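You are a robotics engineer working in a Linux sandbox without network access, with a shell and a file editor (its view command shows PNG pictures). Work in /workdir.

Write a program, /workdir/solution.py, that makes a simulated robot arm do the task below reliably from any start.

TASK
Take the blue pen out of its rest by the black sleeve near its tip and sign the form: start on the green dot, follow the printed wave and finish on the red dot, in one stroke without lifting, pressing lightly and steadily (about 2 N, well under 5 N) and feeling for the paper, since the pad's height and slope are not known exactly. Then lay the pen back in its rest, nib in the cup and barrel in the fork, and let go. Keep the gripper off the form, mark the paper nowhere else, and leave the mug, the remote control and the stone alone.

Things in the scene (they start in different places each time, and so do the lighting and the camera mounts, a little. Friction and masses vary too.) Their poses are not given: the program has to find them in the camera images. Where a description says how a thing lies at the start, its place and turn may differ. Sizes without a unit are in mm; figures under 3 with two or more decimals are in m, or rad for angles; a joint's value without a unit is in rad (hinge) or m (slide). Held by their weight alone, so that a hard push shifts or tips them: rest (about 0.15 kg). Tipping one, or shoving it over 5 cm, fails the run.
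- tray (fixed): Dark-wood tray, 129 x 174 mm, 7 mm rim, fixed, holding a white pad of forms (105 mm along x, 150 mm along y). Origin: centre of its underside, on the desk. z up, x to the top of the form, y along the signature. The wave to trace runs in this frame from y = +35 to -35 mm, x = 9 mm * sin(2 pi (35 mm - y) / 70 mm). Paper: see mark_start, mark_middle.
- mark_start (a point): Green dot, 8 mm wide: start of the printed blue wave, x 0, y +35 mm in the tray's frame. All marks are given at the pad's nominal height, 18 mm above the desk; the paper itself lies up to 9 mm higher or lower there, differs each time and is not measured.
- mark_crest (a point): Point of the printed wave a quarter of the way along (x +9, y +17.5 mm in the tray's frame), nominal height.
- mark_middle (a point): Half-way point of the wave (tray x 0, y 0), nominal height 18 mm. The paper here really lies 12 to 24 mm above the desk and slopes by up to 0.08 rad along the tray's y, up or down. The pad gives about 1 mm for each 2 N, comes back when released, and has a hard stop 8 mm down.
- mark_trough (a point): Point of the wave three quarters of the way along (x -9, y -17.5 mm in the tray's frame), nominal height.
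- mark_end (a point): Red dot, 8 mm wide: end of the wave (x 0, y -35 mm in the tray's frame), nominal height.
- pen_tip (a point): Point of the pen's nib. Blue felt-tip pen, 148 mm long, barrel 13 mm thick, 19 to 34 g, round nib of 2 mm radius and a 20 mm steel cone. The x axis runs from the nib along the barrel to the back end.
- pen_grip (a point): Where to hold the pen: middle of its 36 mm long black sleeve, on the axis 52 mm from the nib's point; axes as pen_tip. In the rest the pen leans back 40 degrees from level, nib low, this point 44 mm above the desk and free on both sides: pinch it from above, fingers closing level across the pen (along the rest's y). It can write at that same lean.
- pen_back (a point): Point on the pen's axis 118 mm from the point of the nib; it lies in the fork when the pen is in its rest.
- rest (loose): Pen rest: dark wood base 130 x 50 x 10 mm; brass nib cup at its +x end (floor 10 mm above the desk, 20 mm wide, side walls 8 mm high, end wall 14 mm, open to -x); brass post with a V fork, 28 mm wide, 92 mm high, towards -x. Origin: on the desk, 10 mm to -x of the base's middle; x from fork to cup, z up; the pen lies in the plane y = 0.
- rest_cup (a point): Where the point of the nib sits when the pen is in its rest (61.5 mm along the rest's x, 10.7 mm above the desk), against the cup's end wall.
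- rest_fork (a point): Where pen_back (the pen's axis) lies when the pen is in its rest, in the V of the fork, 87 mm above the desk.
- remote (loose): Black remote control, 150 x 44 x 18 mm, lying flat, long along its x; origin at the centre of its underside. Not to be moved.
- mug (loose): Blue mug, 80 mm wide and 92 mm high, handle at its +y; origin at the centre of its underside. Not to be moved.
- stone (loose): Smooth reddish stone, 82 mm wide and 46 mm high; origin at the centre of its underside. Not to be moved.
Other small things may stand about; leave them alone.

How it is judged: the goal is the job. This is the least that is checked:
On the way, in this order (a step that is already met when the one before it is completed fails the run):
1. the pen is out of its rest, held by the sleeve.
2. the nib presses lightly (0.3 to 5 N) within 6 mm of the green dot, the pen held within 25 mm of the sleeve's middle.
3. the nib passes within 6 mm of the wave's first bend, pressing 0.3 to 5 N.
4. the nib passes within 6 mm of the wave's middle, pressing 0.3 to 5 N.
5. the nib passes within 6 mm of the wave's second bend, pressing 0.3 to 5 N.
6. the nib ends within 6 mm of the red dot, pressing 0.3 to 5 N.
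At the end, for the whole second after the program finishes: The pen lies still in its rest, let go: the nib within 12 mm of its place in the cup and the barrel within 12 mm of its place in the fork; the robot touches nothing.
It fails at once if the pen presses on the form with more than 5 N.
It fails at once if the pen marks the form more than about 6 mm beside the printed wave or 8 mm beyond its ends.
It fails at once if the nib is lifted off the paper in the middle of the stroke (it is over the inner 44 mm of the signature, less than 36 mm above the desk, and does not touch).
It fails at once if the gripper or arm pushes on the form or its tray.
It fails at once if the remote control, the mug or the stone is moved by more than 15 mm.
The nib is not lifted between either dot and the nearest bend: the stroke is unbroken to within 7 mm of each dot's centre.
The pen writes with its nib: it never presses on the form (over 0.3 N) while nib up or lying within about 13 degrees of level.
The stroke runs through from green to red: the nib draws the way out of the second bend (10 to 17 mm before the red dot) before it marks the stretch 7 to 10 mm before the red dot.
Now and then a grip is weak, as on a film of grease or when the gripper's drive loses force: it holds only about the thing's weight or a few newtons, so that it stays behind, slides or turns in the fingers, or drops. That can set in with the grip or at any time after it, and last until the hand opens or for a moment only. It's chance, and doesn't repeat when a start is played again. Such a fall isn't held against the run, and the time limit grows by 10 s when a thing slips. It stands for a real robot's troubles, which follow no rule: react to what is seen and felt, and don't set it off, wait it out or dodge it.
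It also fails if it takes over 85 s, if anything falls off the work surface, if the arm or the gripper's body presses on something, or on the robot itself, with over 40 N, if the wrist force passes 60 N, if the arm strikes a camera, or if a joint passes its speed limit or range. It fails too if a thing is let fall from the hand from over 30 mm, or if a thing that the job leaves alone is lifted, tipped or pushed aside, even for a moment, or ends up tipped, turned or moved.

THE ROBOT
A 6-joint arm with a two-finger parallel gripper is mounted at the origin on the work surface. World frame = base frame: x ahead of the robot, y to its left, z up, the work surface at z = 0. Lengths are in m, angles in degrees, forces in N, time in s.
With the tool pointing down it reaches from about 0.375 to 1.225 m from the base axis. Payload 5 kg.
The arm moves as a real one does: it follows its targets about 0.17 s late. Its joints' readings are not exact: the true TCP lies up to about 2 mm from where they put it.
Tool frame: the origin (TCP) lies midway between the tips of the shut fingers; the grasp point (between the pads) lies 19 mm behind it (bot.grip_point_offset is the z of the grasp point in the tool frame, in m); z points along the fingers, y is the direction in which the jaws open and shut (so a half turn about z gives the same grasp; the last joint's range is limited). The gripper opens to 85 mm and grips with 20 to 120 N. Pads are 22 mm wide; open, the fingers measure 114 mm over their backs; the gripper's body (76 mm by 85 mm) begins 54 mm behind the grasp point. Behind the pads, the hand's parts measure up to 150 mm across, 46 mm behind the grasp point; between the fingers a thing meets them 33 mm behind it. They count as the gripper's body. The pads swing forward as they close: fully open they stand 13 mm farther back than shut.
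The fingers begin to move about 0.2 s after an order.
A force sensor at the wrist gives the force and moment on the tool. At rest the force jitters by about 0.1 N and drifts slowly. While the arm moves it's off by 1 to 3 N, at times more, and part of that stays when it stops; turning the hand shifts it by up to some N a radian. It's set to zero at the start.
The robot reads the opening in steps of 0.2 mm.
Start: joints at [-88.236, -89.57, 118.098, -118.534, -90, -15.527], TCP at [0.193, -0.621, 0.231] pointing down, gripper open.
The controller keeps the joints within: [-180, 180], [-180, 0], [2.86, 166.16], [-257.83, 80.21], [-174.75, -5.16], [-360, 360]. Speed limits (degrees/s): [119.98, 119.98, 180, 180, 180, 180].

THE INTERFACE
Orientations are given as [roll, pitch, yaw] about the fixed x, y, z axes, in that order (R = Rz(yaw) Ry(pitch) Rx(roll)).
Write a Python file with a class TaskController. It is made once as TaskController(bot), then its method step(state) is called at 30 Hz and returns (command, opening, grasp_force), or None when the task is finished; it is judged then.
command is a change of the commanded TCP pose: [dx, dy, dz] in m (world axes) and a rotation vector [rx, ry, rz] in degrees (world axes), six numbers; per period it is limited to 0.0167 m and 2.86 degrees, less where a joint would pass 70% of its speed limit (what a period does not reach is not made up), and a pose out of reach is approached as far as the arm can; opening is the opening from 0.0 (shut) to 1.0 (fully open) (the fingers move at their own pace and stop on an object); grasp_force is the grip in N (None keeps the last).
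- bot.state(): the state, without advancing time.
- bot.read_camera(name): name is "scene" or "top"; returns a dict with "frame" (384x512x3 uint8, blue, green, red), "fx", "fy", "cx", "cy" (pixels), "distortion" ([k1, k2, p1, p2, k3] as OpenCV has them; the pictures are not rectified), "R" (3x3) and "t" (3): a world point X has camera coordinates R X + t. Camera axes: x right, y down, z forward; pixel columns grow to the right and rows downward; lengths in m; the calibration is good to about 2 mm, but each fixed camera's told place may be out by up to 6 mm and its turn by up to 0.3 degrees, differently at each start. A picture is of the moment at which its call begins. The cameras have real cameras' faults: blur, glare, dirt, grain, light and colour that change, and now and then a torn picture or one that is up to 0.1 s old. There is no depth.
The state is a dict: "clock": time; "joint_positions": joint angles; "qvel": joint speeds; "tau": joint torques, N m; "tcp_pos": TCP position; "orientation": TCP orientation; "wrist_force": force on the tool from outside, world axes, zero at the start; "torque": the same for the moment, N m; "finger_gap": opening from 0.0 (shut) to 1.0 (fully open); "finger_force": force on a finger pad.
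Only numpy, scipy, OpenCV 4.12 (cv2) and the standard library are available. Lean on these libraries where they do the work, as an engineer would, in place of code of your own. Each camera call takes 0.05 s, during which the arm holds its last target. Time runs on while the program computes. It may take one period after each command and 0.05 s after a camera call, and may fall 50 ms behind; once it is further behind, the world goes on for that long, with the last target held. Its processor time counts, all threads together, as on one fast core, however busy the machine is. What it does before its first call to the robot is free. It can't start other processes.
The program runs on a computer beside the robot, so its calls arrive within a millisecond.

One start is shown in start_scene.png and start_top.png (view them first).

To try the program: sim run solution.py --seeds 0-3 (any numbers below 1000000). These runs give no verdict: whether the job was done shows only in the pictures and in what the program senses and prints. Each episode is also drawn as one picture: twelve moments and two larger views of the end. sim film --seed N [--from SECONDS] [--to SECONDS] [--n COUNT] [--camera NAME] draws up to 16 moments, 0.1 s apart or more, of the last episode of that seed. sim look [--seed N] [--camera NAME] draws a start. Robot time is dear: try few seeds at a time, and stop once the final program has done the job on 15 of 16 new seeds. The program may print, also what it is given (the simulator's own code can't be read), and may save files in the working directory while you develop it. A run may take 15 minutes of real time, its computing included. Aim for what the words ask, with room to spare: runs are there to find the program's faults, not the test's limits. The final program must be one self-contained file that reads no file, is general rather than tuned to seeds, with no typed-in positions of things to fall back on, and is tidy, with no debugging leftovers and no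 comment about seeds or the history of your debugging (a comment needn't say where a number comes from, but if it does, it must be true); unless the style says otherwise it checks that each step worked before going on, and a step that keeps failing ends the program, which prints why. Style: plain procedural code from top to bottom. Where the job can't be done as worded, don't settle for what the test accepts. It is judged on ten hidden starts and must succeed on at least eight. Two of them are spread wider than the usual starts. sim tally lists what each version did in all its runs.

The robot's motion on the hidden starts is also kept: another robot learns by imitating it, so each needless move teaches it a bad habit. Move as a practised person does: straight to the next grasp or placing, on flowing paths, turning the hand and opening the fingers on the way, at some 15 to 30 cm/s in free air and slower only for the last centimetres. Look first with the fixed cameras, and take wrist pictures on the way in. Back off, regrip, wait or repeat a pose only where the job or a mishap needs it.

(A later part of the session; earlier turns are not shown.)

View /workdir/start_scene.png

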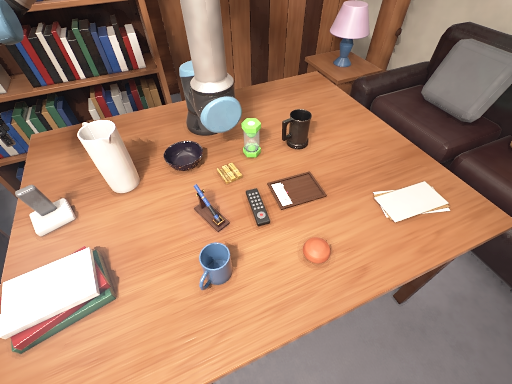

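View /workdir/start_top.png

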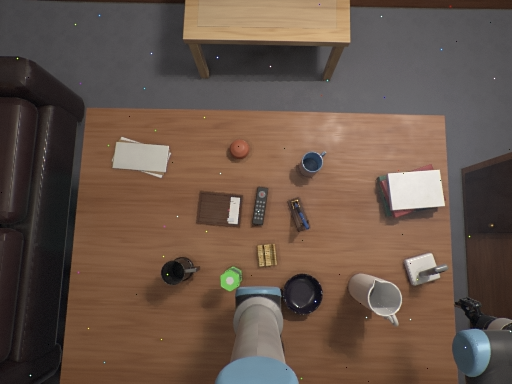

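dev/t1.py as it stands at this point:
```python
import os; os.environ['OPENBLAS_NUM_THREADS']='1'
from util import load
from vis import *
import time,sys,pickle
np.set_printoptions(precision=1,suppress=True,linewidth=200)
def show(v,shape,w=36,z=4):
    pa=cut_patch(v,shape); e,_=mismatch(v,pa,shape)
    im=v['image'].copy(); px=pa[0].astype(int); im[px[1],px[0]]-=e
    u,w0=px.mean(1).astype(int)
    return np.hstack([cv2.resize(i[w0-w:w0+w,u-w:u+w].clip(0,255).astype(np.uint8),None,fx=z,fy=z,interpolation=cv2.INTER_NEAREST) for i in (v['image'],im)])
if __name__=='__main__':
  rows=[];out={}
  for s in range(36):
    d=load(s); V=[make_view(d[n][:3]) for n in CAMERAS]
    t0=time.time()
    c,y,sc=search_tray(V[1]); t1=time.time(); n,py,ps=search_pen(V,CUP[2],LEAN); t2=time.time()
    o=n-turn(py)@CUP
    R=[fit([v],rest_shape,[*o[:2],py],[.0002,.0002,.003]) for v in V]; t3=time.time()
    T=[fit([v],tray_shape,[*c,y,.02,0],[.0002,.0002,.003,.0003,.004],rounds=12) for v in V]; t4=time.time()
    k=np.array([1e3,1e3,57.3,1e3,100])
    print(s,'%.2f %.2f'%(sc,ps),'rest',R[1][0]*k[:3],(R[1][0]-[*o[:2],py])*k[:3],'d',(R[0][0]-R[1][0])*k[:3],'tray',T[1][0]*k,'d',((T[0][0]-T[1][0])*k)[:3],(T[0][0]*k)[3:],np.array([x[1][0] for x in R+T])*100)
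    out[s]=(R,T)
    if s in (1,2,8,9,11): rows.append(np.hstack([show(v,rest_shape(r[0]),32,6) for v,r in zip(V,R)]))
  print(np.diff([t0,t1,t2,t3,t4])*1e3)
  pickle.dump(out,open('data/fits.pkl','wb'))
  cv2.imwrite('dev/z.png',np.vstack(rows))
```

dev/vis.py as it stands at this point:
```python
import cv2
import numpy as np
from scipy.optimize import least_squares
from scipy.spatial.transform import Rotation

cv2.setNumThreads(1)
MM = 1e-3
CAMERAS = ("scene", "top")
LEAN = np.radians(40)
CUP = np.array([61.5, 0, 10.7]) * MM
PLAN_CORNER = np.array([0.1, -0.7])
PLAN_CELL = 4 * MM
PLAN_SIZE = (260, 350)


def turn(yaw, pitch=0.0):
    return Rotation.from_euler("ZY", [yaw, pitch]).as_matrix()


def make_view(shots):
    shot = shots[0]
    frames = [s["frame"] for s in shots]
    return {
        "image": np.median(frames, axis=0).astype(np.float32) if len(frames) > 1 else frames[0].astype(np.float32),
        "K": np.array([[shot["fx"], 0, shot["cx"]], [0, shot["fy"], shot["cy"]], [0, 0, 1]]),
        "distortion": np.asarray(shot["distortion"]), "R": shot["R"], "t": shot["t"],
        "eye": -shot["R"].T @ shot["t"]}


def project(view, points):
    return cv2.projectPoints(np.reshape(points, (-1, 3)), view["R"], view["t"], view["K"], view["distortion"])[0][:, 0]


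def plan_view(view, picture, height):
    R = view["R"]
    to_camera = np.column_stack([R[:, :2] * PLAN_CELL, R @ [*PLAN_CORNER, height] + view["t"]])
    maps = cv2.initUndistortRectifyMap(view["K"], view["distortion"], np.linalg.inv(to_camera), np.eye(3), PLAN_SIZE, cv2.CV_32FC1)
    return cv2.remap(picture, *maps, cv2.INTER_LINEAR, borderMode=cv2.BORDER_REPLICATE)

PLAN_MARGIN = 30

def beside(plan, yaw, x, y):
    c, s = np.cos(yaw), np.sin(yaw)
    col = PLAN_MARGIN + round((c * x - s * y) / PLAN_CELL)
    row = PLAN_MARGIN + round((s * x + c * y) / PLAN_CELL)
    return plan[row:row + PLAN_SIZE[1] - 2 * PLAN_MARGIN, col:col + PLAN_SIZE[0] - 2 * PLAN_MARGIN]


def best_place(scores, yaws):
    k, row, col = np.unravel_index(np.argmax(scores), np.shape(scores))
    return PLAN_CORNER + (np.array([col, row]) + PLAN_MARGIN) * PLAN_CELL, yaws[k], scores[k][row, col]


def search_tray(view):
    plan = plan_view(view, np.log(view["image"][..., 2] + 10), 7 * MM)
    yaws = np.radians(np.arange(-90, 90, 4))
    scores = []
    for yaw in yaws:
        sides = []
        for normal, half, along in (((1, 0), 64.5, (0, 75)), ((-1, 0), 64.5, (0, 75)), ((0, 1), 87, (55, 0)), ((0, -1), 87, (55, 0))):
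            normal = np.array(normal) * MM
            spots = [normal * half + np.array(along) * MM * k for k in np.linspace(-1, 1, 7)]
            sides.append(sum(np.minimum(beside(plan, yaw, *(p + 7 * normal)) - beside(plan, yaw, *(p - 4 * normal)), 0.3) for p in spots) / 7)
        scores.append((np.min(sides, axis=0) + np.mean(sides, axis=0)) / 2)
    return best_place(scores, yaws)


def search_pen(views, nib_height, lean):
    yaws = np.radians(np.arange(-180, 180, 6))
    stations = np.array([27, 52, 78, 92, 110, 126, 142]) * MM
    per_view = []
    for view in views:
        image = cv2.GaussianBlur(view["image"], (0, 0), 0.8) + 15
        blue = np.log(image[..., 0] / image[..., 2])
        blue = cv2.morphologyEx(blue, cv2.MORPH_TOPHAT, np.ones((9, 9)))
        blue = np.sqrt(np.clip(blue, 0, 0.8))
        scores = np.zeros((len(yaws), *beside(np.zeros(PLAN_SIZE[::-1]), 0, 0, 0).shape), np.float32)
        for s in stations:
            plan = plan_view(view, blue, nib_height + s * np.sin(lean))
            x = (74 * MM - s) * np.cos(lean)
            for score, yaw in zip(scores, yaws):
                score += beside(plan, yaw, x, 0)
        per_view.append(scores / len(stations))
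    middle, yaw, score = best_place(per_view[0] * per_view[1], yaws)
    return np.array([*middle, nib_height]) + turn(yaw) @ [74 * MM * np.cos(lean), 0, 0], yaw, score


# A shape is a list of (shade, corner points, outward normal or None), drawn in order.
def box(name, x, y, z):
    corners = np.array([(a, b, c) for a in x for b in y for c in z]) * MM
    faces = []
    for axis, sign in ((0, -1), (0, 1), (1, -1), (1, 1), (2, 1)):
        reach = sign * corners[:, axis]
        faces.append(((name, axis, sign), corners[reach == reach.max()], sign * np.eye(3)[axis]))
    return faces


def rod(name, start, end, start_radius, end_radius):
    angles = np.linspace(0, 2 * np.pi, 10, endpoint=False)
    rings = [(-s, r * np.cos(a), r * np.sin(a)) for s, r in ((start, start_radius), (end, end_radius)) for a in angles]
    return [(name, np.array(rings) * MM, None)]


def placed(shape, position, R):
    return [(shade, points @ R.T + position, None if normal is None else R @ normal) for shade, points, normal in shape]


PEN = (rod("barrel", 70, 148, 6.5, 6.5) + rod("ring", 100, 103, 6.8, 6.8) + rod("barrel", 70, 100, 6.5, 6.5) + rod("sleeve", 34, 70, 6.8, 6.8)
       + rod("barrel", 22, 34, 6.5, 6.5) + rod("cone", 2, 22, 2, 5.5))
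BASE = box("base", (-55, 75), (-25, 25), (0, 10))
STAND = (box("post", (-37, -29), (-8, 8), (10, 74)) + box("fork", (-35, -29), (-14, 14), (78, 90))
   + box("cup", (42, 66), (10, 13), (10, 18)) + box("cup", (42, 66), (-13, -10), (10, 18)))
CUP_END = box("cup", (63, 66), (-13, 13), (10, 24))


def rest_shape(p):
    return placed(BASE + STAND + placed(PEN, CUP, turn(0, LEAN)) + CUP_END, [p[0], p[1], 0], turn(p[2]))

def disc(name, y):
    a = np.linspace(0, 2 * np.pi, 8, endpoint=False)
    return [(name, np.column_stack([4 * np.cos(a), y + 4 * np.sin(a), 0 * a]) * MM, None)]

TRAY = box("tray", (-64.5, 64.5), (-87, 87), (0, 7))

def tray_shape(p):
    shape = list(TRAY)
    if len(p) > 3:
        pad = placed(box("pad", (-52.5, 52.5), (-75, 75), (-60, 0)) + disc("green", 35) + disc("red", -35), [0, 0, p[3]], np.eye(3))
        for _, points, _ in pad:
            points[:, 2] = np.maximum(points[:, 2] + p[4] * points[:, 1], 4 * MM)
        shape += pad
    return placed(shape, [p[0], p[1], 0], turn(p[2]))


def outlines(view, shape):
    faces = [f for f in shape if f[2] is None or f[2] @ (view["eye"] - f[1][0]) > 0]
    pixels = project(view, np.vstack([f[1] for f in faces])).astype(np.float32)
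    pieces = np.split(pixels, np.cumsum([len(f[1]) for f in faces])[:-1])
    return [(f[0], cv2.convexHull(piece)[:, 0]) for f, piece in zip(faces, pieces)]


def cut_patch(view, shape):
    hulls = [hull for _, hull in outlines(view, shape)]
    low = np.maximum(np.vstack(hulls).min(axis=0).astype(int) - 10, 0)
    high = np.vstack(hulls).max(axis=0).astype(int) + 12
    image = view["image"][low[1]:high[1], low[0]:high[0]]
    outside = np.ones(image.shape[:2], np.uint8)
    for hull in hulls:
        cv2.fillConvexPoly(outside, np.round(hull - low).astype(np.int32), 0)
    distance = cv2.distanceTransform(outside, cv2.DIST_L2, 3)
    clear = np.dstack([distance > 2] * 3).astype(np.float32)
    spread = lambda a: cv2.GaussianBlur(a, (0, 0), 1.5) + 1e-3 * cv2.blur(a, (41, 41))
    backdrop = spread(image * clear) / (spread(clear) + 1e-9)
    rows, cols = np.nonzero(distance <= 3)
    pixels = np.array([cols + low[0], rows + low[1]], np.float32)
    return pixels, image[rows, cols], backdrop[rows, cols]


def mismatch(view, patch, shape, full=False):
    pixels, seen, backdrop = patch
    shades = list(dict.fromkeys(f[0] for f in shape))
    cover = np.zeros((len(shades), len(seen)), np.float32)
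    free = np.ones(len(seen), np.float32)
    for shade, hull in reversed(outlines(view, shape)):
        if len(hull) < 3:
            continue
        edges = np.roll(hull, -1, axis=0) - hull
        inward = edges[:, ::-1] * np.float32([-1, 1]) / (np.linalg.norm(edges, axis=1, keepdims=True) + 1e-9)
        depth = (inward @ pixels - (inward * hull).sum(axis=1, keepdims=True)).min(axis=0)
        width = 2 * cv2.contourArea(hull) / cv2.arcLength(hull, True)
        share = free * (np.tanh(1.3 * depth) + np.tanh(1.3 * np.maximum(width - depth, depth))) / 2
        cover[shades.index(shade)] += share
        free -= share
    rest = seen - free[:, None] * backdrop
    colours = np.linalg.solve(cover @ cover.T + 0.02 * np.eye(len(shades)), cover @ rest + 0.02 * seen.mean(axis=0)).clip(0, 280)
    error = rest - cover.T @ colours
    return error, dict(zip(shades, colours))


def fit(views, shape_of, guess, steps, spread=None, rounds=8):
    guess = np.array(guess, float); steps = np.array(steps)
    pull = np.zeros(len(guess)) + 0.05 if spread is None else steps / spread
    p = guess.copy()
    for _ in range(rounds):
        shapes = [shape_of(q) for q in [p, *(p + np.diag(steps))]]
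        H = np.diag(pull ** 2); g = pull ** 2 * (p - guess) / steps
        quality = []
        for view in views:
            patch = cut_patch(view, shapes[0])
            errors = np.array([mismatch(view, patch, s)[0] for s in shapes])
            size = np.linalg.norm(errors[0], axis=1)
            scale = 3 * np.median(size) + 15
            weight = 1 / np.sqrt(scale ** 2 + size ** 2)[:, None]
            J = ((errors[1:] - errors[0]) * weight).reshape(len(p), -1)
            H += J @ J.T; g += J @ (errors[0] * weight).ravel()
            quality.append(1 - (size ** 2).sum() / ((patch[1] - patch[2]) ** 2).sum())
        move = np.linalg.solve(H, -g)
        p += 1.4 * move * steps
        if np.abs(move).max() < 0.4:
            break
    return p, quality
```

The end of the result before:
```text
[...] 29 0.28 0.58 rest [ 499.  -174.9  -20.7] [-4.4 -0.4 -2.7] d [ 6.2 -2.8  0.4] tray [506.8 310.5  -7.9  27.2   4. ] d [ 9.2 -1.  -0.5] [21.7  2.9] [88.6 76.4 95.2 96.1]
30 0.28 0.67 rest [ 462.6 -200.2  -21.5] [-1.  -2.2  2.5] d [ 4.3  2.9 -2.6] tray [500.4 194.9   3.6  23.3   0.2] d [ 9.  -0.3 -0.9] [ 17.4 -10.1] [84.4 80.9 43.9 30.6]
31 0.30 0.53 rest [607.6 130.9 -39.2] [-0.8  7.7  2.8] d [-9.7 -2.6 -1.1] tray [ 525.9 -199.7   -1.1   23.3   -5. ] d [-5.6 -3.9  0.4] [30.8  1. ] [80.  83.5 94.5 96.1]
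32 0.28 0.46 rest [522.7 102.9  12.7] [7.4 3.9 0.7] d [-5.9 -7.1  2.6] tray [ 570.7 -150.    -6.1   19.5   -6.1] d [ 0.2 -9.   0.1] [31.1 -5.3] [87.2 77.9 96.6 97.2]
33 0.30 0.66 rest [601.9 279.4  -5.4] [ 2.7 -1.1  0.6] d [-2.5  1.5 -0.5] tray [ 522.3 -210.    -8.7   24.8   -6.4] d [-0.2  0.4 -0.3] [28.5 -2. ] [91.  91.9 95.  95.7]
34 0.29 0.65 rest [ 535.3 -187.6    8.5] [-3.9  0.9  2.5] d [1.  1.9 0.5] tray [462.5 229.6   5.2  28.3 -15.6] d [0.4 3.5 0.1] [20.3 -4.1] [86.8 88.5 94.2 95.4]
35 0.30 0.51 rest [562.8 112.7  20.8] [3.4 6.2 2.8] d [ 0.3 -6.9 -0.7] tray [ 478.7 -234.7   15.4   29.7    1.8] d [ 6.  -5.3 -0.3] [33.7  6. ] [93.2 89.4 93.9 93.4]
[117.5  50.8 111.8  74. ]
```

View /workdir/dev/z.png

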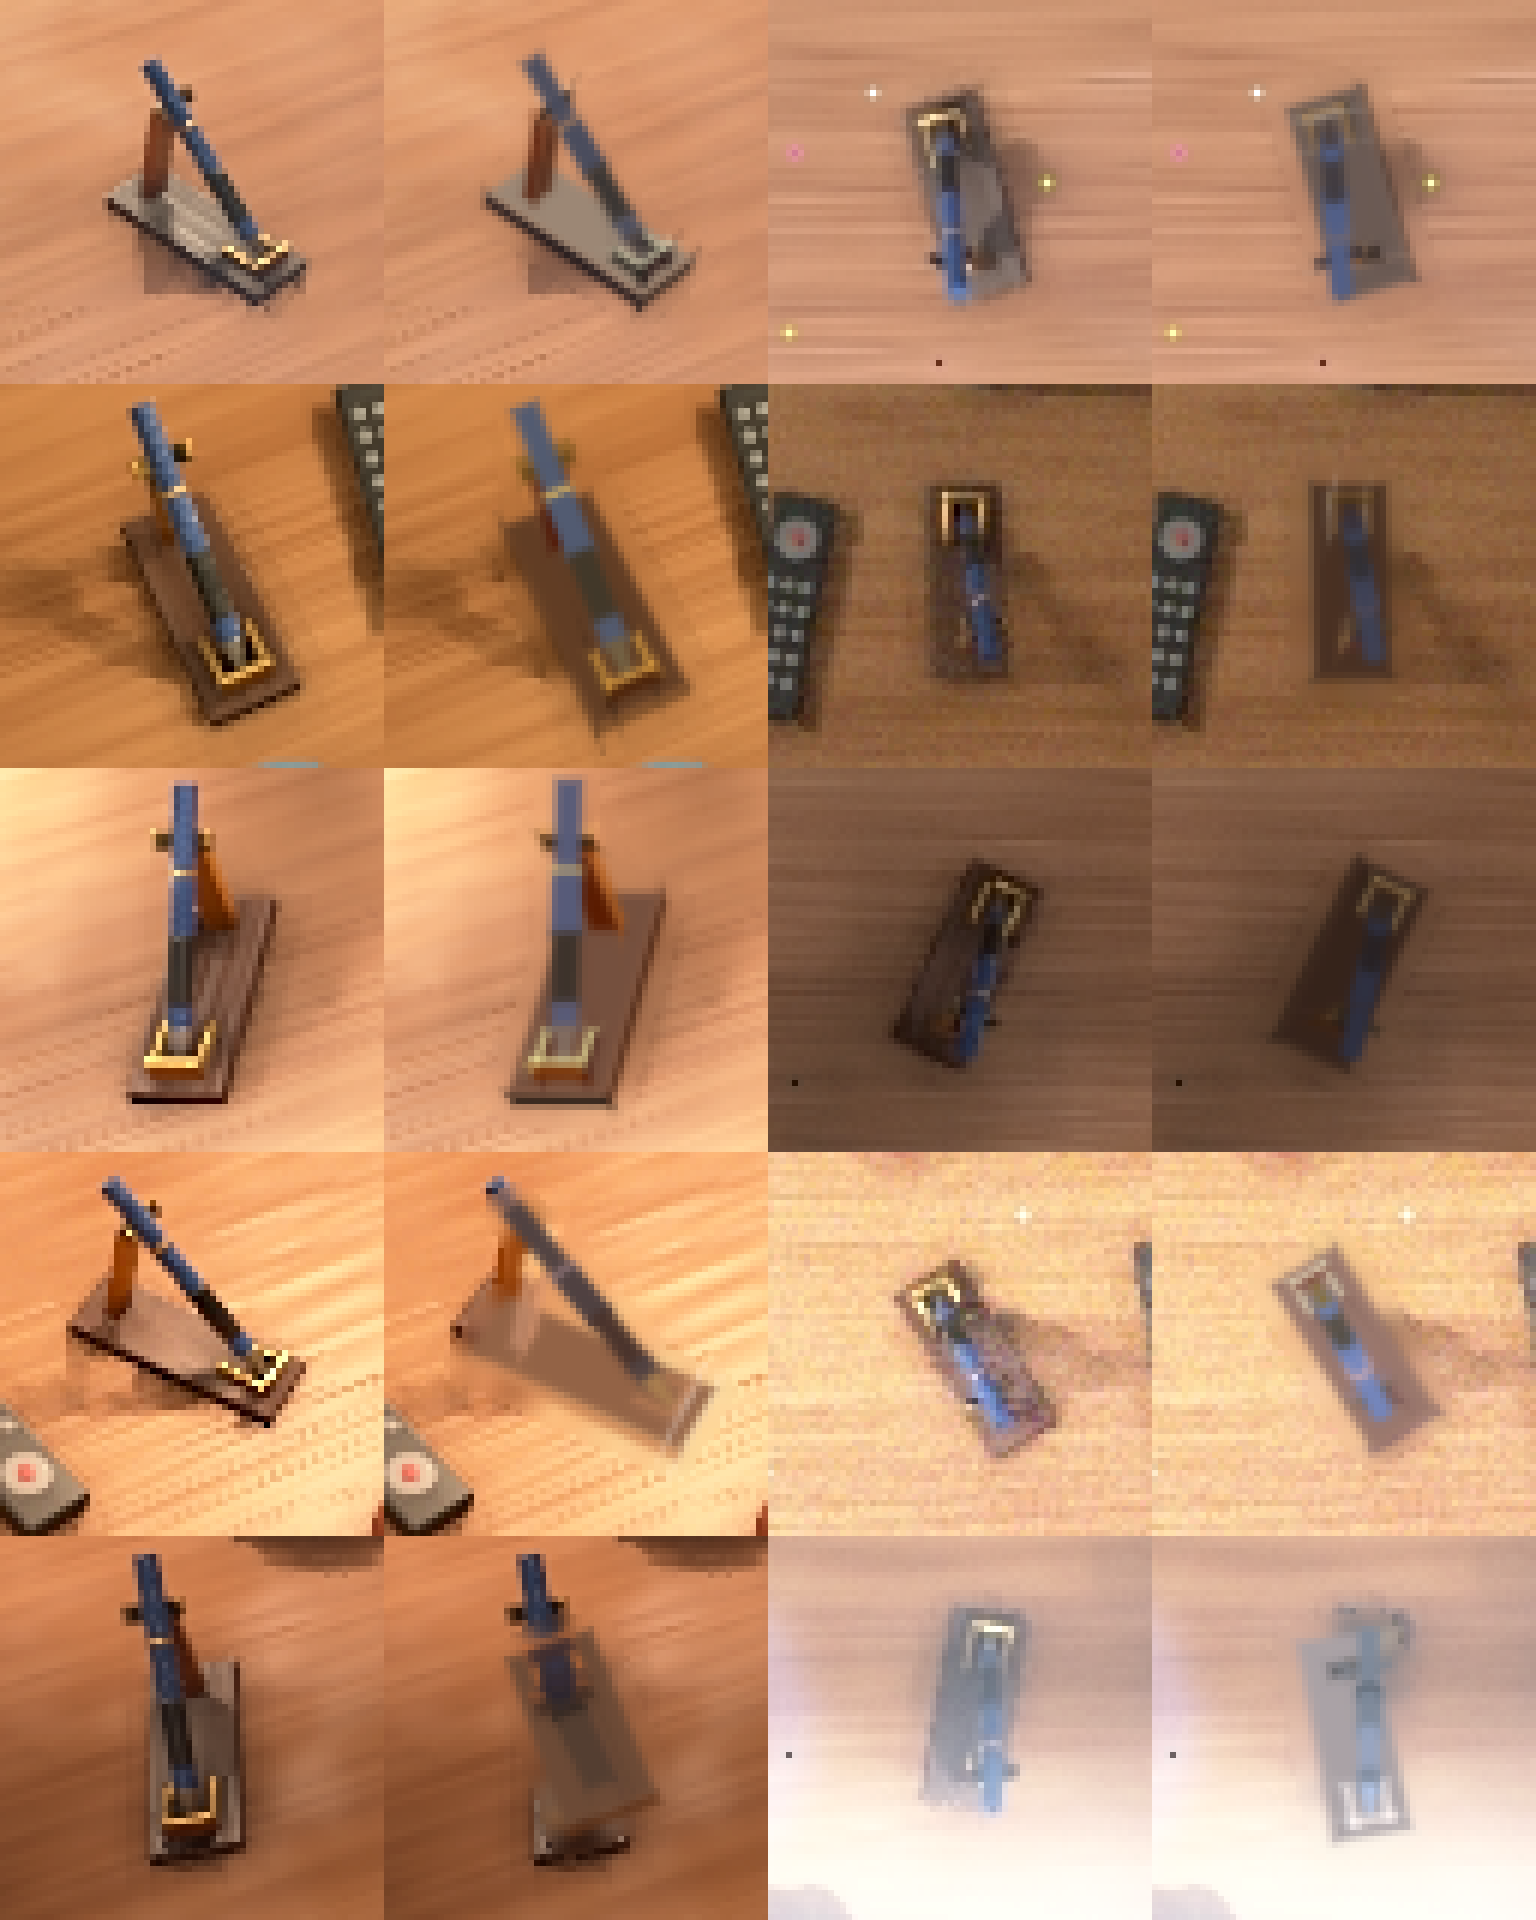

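```bash
cd /workdir; cat > dev/geo.py <<'E'
from t1 import *
import vis
fits=pickle.load(open('data/fits.pkl','rb'))
items=[]
for s,(R,T) in fits.items():
    if min(r[1][0] for r in R)>0.82:
        d=load(s)
        for n,r in zip(CAMERAS,R): items.append([make_view(d[n]),r[0]])
G=dict(r=6.5,ring0=100,ring1=103,sr=6.8,cone=22,cr=5.5,px0=-37,px1=-29,py=8,pz=74,fx0=-35,fx1=-29,fy=14,fz0=78,fz1=90,cx0=42,cx1=66,cxi=63,cyi=10,cyo=13,end=148,s0=34,s1=70)
def build(g):
    g=type('g',(),dict(zip(G,g)))
    vis.PEN=(rod("barrel", g.ring1, g.end, g.r, g.r) + rod("ring", g.ring0, g.ring1, g.r, g.r) + rod("barrel", g.s1, g.ring0, g.r, g.r) + rod("sleeve", g.s0, g.s1, g.sr, g.sr)
       + rod("barrel", g.cone, g.s0, g.r, g.r) + rod("cone", 2, g.cone, 2, g.cr))
    vis.STAND=(box("post", (g.px0, g.px1), (-g.py, g.py), (10, g.pz)) + box("fork", (g.fx0, g.fx1), (-g.fy, g.fy), (g.fz0, g.fz1))+box("floor",(g.cx0,g.cxi),(-g.cyi,g.cyi),(9,10))[-1:]
   + box("cup", (g.cx0, g.cx1), (g.cyi, g.cyo), (10, 18)) + box("cup", (g.cx0, g.cx1), (-g.cyo, -g.cyi), (10, 18)))
    vis.CUP_END=box("cup", (g.cxi, g.cx1), (-g.cyo, g.cyo), (10, 24))
g=np.array(list(G.values()),float)
for it in range(8):
    build(g)
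    for i in items: i[1]=fit([i[0]],rest_shape,i[1],[.0002,.0002,.003])[0]
    P=[cut_patch(v,rest_shape(p)) for v,p in items]
    def res(g):
        build(g); return np.concatenate([mismatch(v,pa,rest_shape(p))[0].ravel()/(pa[1]-pa[2]).std() for (v,p),pa in zip(items,P)])
    r=res(g); J=np.array([(res(g+.2*e)-r)/.2 for e in np.eye(len(g))])
    g-=np.linalg.solve(J@J.T+10*np.eye(len(g)),J@r)
    print((r**2).mean(),dict(zip(G,g.round(1).tolist())))
build(g)
cv2.imwrite('dev/z.png',np.vstack([np.hstack([show(v,rest_shape(p),32,6) for v,p in items[i:i+2]]) for i in (2,8,14,20)]))
E
python3 - <<'E'
s=open('/workdir/dev/vis.py').read()
s=s.replace('''        share = free * (np.tanh(1.3 * depth) + np.tanh(1.3 * np.maximum(width - depth, depth))) / 2
''','''        share = np.minimum(free, (np.tanh(1.5 * depth) + np.tanh(1.5 * np.maximum(width - depth, depth))) / 2)
''')
open('/workdir/dev/vis_min.py','w').write(s)
# raster variant
a=s.index('def mismatch'); b=s.index('    rest = seen')
s=s[:a]+'''FINE = 6

def mismatch(view, patch, shape):
    pixels, seen, backdrop = patch
    shades = list(dict.fromkeys(f[0] for f in shape))
    low = pixels.min(axis=1); size = pixels.max(axis=1) - low + 1
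    labels = np.zeros(size[::-1] * FINE, np.uint8)
'''+s[b:]
E
python3 - <<'E'
s=open('/workdir/dev/vis.py').read()
a=s.index('def cut_patch'); b=s.index('def fit')
s=s[:a]+'''def cut_patch(view, shape):
    hulls = [hull for _, hull in outlines(view, shape)]
    low = np.maximum(np.vstack(hulls).min(axis=0).astype(int) - 10, 0)
    high = np.vstack(hulls).max(axis=0).astype(int) + 12
    image = view["image"][low[1]:high[1], low[0]:high[0]]
    outside = np.ones(image.shape[:2], np.uint8)
    for hull in hulls:
        cv2.fillConvexPoly(outside, np.round(hull - low).astype(np.int32), 0)
    distance = cv2.distanceTransform(outside, cv2.DIST_L2, 3)
    clear = np.dstack([distance > 2] * 3).astype(np.float32)
    spread = lambda a: cv2.GaussianBlur(a, (0, 0), 1.5) + 1e-3 * cv2.blur(a, (41, 41))
    backdrop = spread(image * clear) / (spread(clear) + 1e-9)
    used = distance <= 3
    return (low, used), image[used], backdrop[used]


def mismatch(view, patch, shape):
    (low, used), seen, backdrop = patch
    height, width = used.shape
    free = np.ones((FINE * height, FINE * width), np.float32)
    layers = {}
    for shade, hull in reversed(outlines(view, shape)):
        if len(hull) < 3: continue
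        hull = np.float32((hull - low + 0.5) * FINE - 0.5)
        x0, y0 = np.maximum(hull.min(axis=0).astype(int) - 1, 0)
        x1, y1 = np.minimum(hull.max(axis=0).astype(int) + 3, free.shape[::-1])
        edges = np.roll(hull, -1, axis=0) - hull
        ex, ey = (edges / (np.linalg.norm(edges, axis=1, keepdims=True) + 1e-9)).T[:, :, None, None]
        hx, hy = hull.T[:, :, None, None]
        depth = ex * (np.arange(y0, y1, dtype=np.float32)[:, None] - hy) - ey * (np.arange(x0, x1, dtype=np.float32) - hx)
        share = np.minimum(free[y0:y1, x0:x1], np.maximum(depth.min(axis=0) + 0.5, 0))
        layers.setdefault(shade, np.zeros_like(free))[y0:y1, x0:x1] += share
        free[y0:y1, x0:x1] -= share
    cover = np.array([cv2.GaussianBlur(cv2.resize(a, (width, height), interpolation=cv2.INTER_AREA), (3, 3), 0.5)[used] for a in (free, *layers.values())])
    rest = seen - cover[0][:, None] * backdrop
    cover = cover[1:]
    colours = np.linalg.solve(cover @ cover.T + 0.02 * np.eye(len(cover)), cover @ rest + 0.02 * seen.mean(axis=0)).clip(0, 400)
    return rest - cover.T @ colours, dict(zip(layers, colours))

FINE = 3

'''+s[b:]
# flat-ended rods: only the leading ring should bulge over its neighbour
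open('/workdir/dev/vis.py','w').write(s)
t=open('/workdir/dev/t1.py').read()
t=t.replace("px=pa[0].astype(int)","px=np.array(np.nonzero(pa[0][1])[::-1])+pa[0][0][:,None]")
open('/workdir/dev/t1.py','w').write(t)
E
rm dev/vis_min.py; time python3 dev/geo.py
```

View /workdir/dev/z.png

```text
0.16789654421153472 {'r': 6.1, 'ring0': 99.8, 'ring1': 102.6, 'sr': 6.4, 'cone': 21.8, 'cr': 5.3, 'px0': -37.5, 'px1': -29.1, 'py': 7.8, 'pz': 74.0, 'fx0': -34.5, 'fx1': -28.6, 'fy': 13.6, 'fz0': 78.8, 'fz1': 90.6, 'cx0': 41.2, 'cx1': 66.0, 'cxi': 62.6, 'cyi': 10.5, 'cyo': 13.1, 'end': 147.3, 's0': 32.2, 's1': 68.8}
0.1579802957531109 {'r': 6.0, 'ring0': 99.8, 'ring1': 102.4, 'sr': 6.3, 'cone': 21.6, 'cr': 5.2, 'px0': -37.9, 'px1': -29.1, 'py': 7.6, 'pz': 74.0, 'fx0': -34.0, 'fx1': -28.1, 'fy': 13.4, 'fz0': 79.4, 'fz1': 91.4, 'cx0': 40.5, 'cx1': 66.0, 'cxi': 62.5, 'cyi': 10.6, 'cyo': 13.1, 'end': 147.2, 's0': 31.3, 's1': 67.8}
0.15494424260813544 {'r': 6.0, 'ring0': 99.9, 'ring1': 102.2, 'sr': 6.3, 'cone': 21.5, 'cr': 5.2, 'px0': -38.3, 'px1': -29.1, 'py': 7.5, 'pz': 74.1, 'fx0': -33.4, 'fx1': -27.8, 'fy': 13.3, 'fz0': 79.9, 'fz1': 91.9, 'cx0': 40.1, 'cx1': 66.0, 'cxi': 62.5, 'cyi': 10.7, 'cyo': 13.1, 'end': 147.1, 's0': 31.0, 's1': 67.2}
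0.15332575396414 {'r': 6.0, 'ring0': 99.9, 'ring1': 102.2, 'sr': 6.2, 'cone': 21.4, 'cr': 5.1, 'px0': -38.8, 'px1': -29.2, 'py': 7.4, 'pz': 74.2, 'fx0': -33.2, 'fx1': -27.5, 'fy': 13.3, 'fz0': 80.3, 'fz1': 92.5, 'cx0': 39.6, 'cx1': 66.0, 'cxi': 62.6, 'cyi': 10.7, 'cyo': 13.1, 'end': 147.1, 's0': 30.8, 's1': 66.8}
0.15196611515304106 {'r': 6.0, 'ring0': 99.8, 'ring1': 102.1, 'sr': 6.2, 'cone': 21.3, 'cr': 5.1, 'px0': -39.0, 'px1': -29.2, 'py': 7.3, 'pz': 74.5, 'fx0': -33.0, 'fx1': -27.3, 'fy': 13.3, 'fz0': 80.6, 'fz1': 93.0, 'cx0': 39.1, 'cx1': 66.0, 'cxi': 62.6, 'cyi': 10.7, 'cyo': 13.0, 'end': 147.1, 's0': 30.6, 's1': 66.7}
0.15128913430545338 {'r': 6.0, 'ring0': 99.9, 'ring1': 102.0, 'sr': 6.2, 'cone': 21.2, 'cr': 5.2, 'px0': -39.2, 'px1': -29.2, 'py': 7.3, 'pz': 75.0, 'fx0': -32.9, 'fx1': -27.1, 'fy': 13.3, 'fz0': 80.8, 'fz1': 93.3, 'cx0': 38.7, 'cx1': 66.0, 'cxi': 62.7, 'cyi': 10.7, 'cyo': 13.1, 'end': 147.1, 's0': 30.5, 's1': 66.6}
0.1506208850833729 {'r': 6.0, 'ring0': 99.8, 'ring1': 102.0, 'sr': 6.2, 'cone': 21.1, 'cr': 5.2, 'px0': -39.3, 'px1': -29.2, 'py': 7.2, 'pz': 75.2, 'fx0': -32.9, 'fx1': -27.0, 'fy': 13.3, 'fz0': 81.0, 'fz1': 93.6, 'cx0': 38.2, 'cx1': 66.0, 'cxi': 62.7, 'cyi': 10.7, 'cyo': 13.1, 'end': 147.1, 's0': 30.4, 's1': 66.5}
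0.15002383617191317 {'r': 6.0, 'ring0': 99.8, 'ring1': 102.0, 'sr': 6.2, 'cone': 21.0, 'cr': 5.2, 'px0': -39.3, 'px1': -29.2, 'py': 7.2, 'pz': 75.3, 'fx0': -32.8, 'fx1': -26.9, 'fy': 13.3, 'fz0': 81.1, 'fz1': 93.8, 'cx0': 37.8, 'cx1': 66.0, 'cxi': 62.7, 'cyi': 10.7, 'cyo': 13.0, 'end': 147.0, 's0': 30.4, 's1': 66.4}

real	0m33.905s
user	0m33.309s
sys	0m0.285s
```

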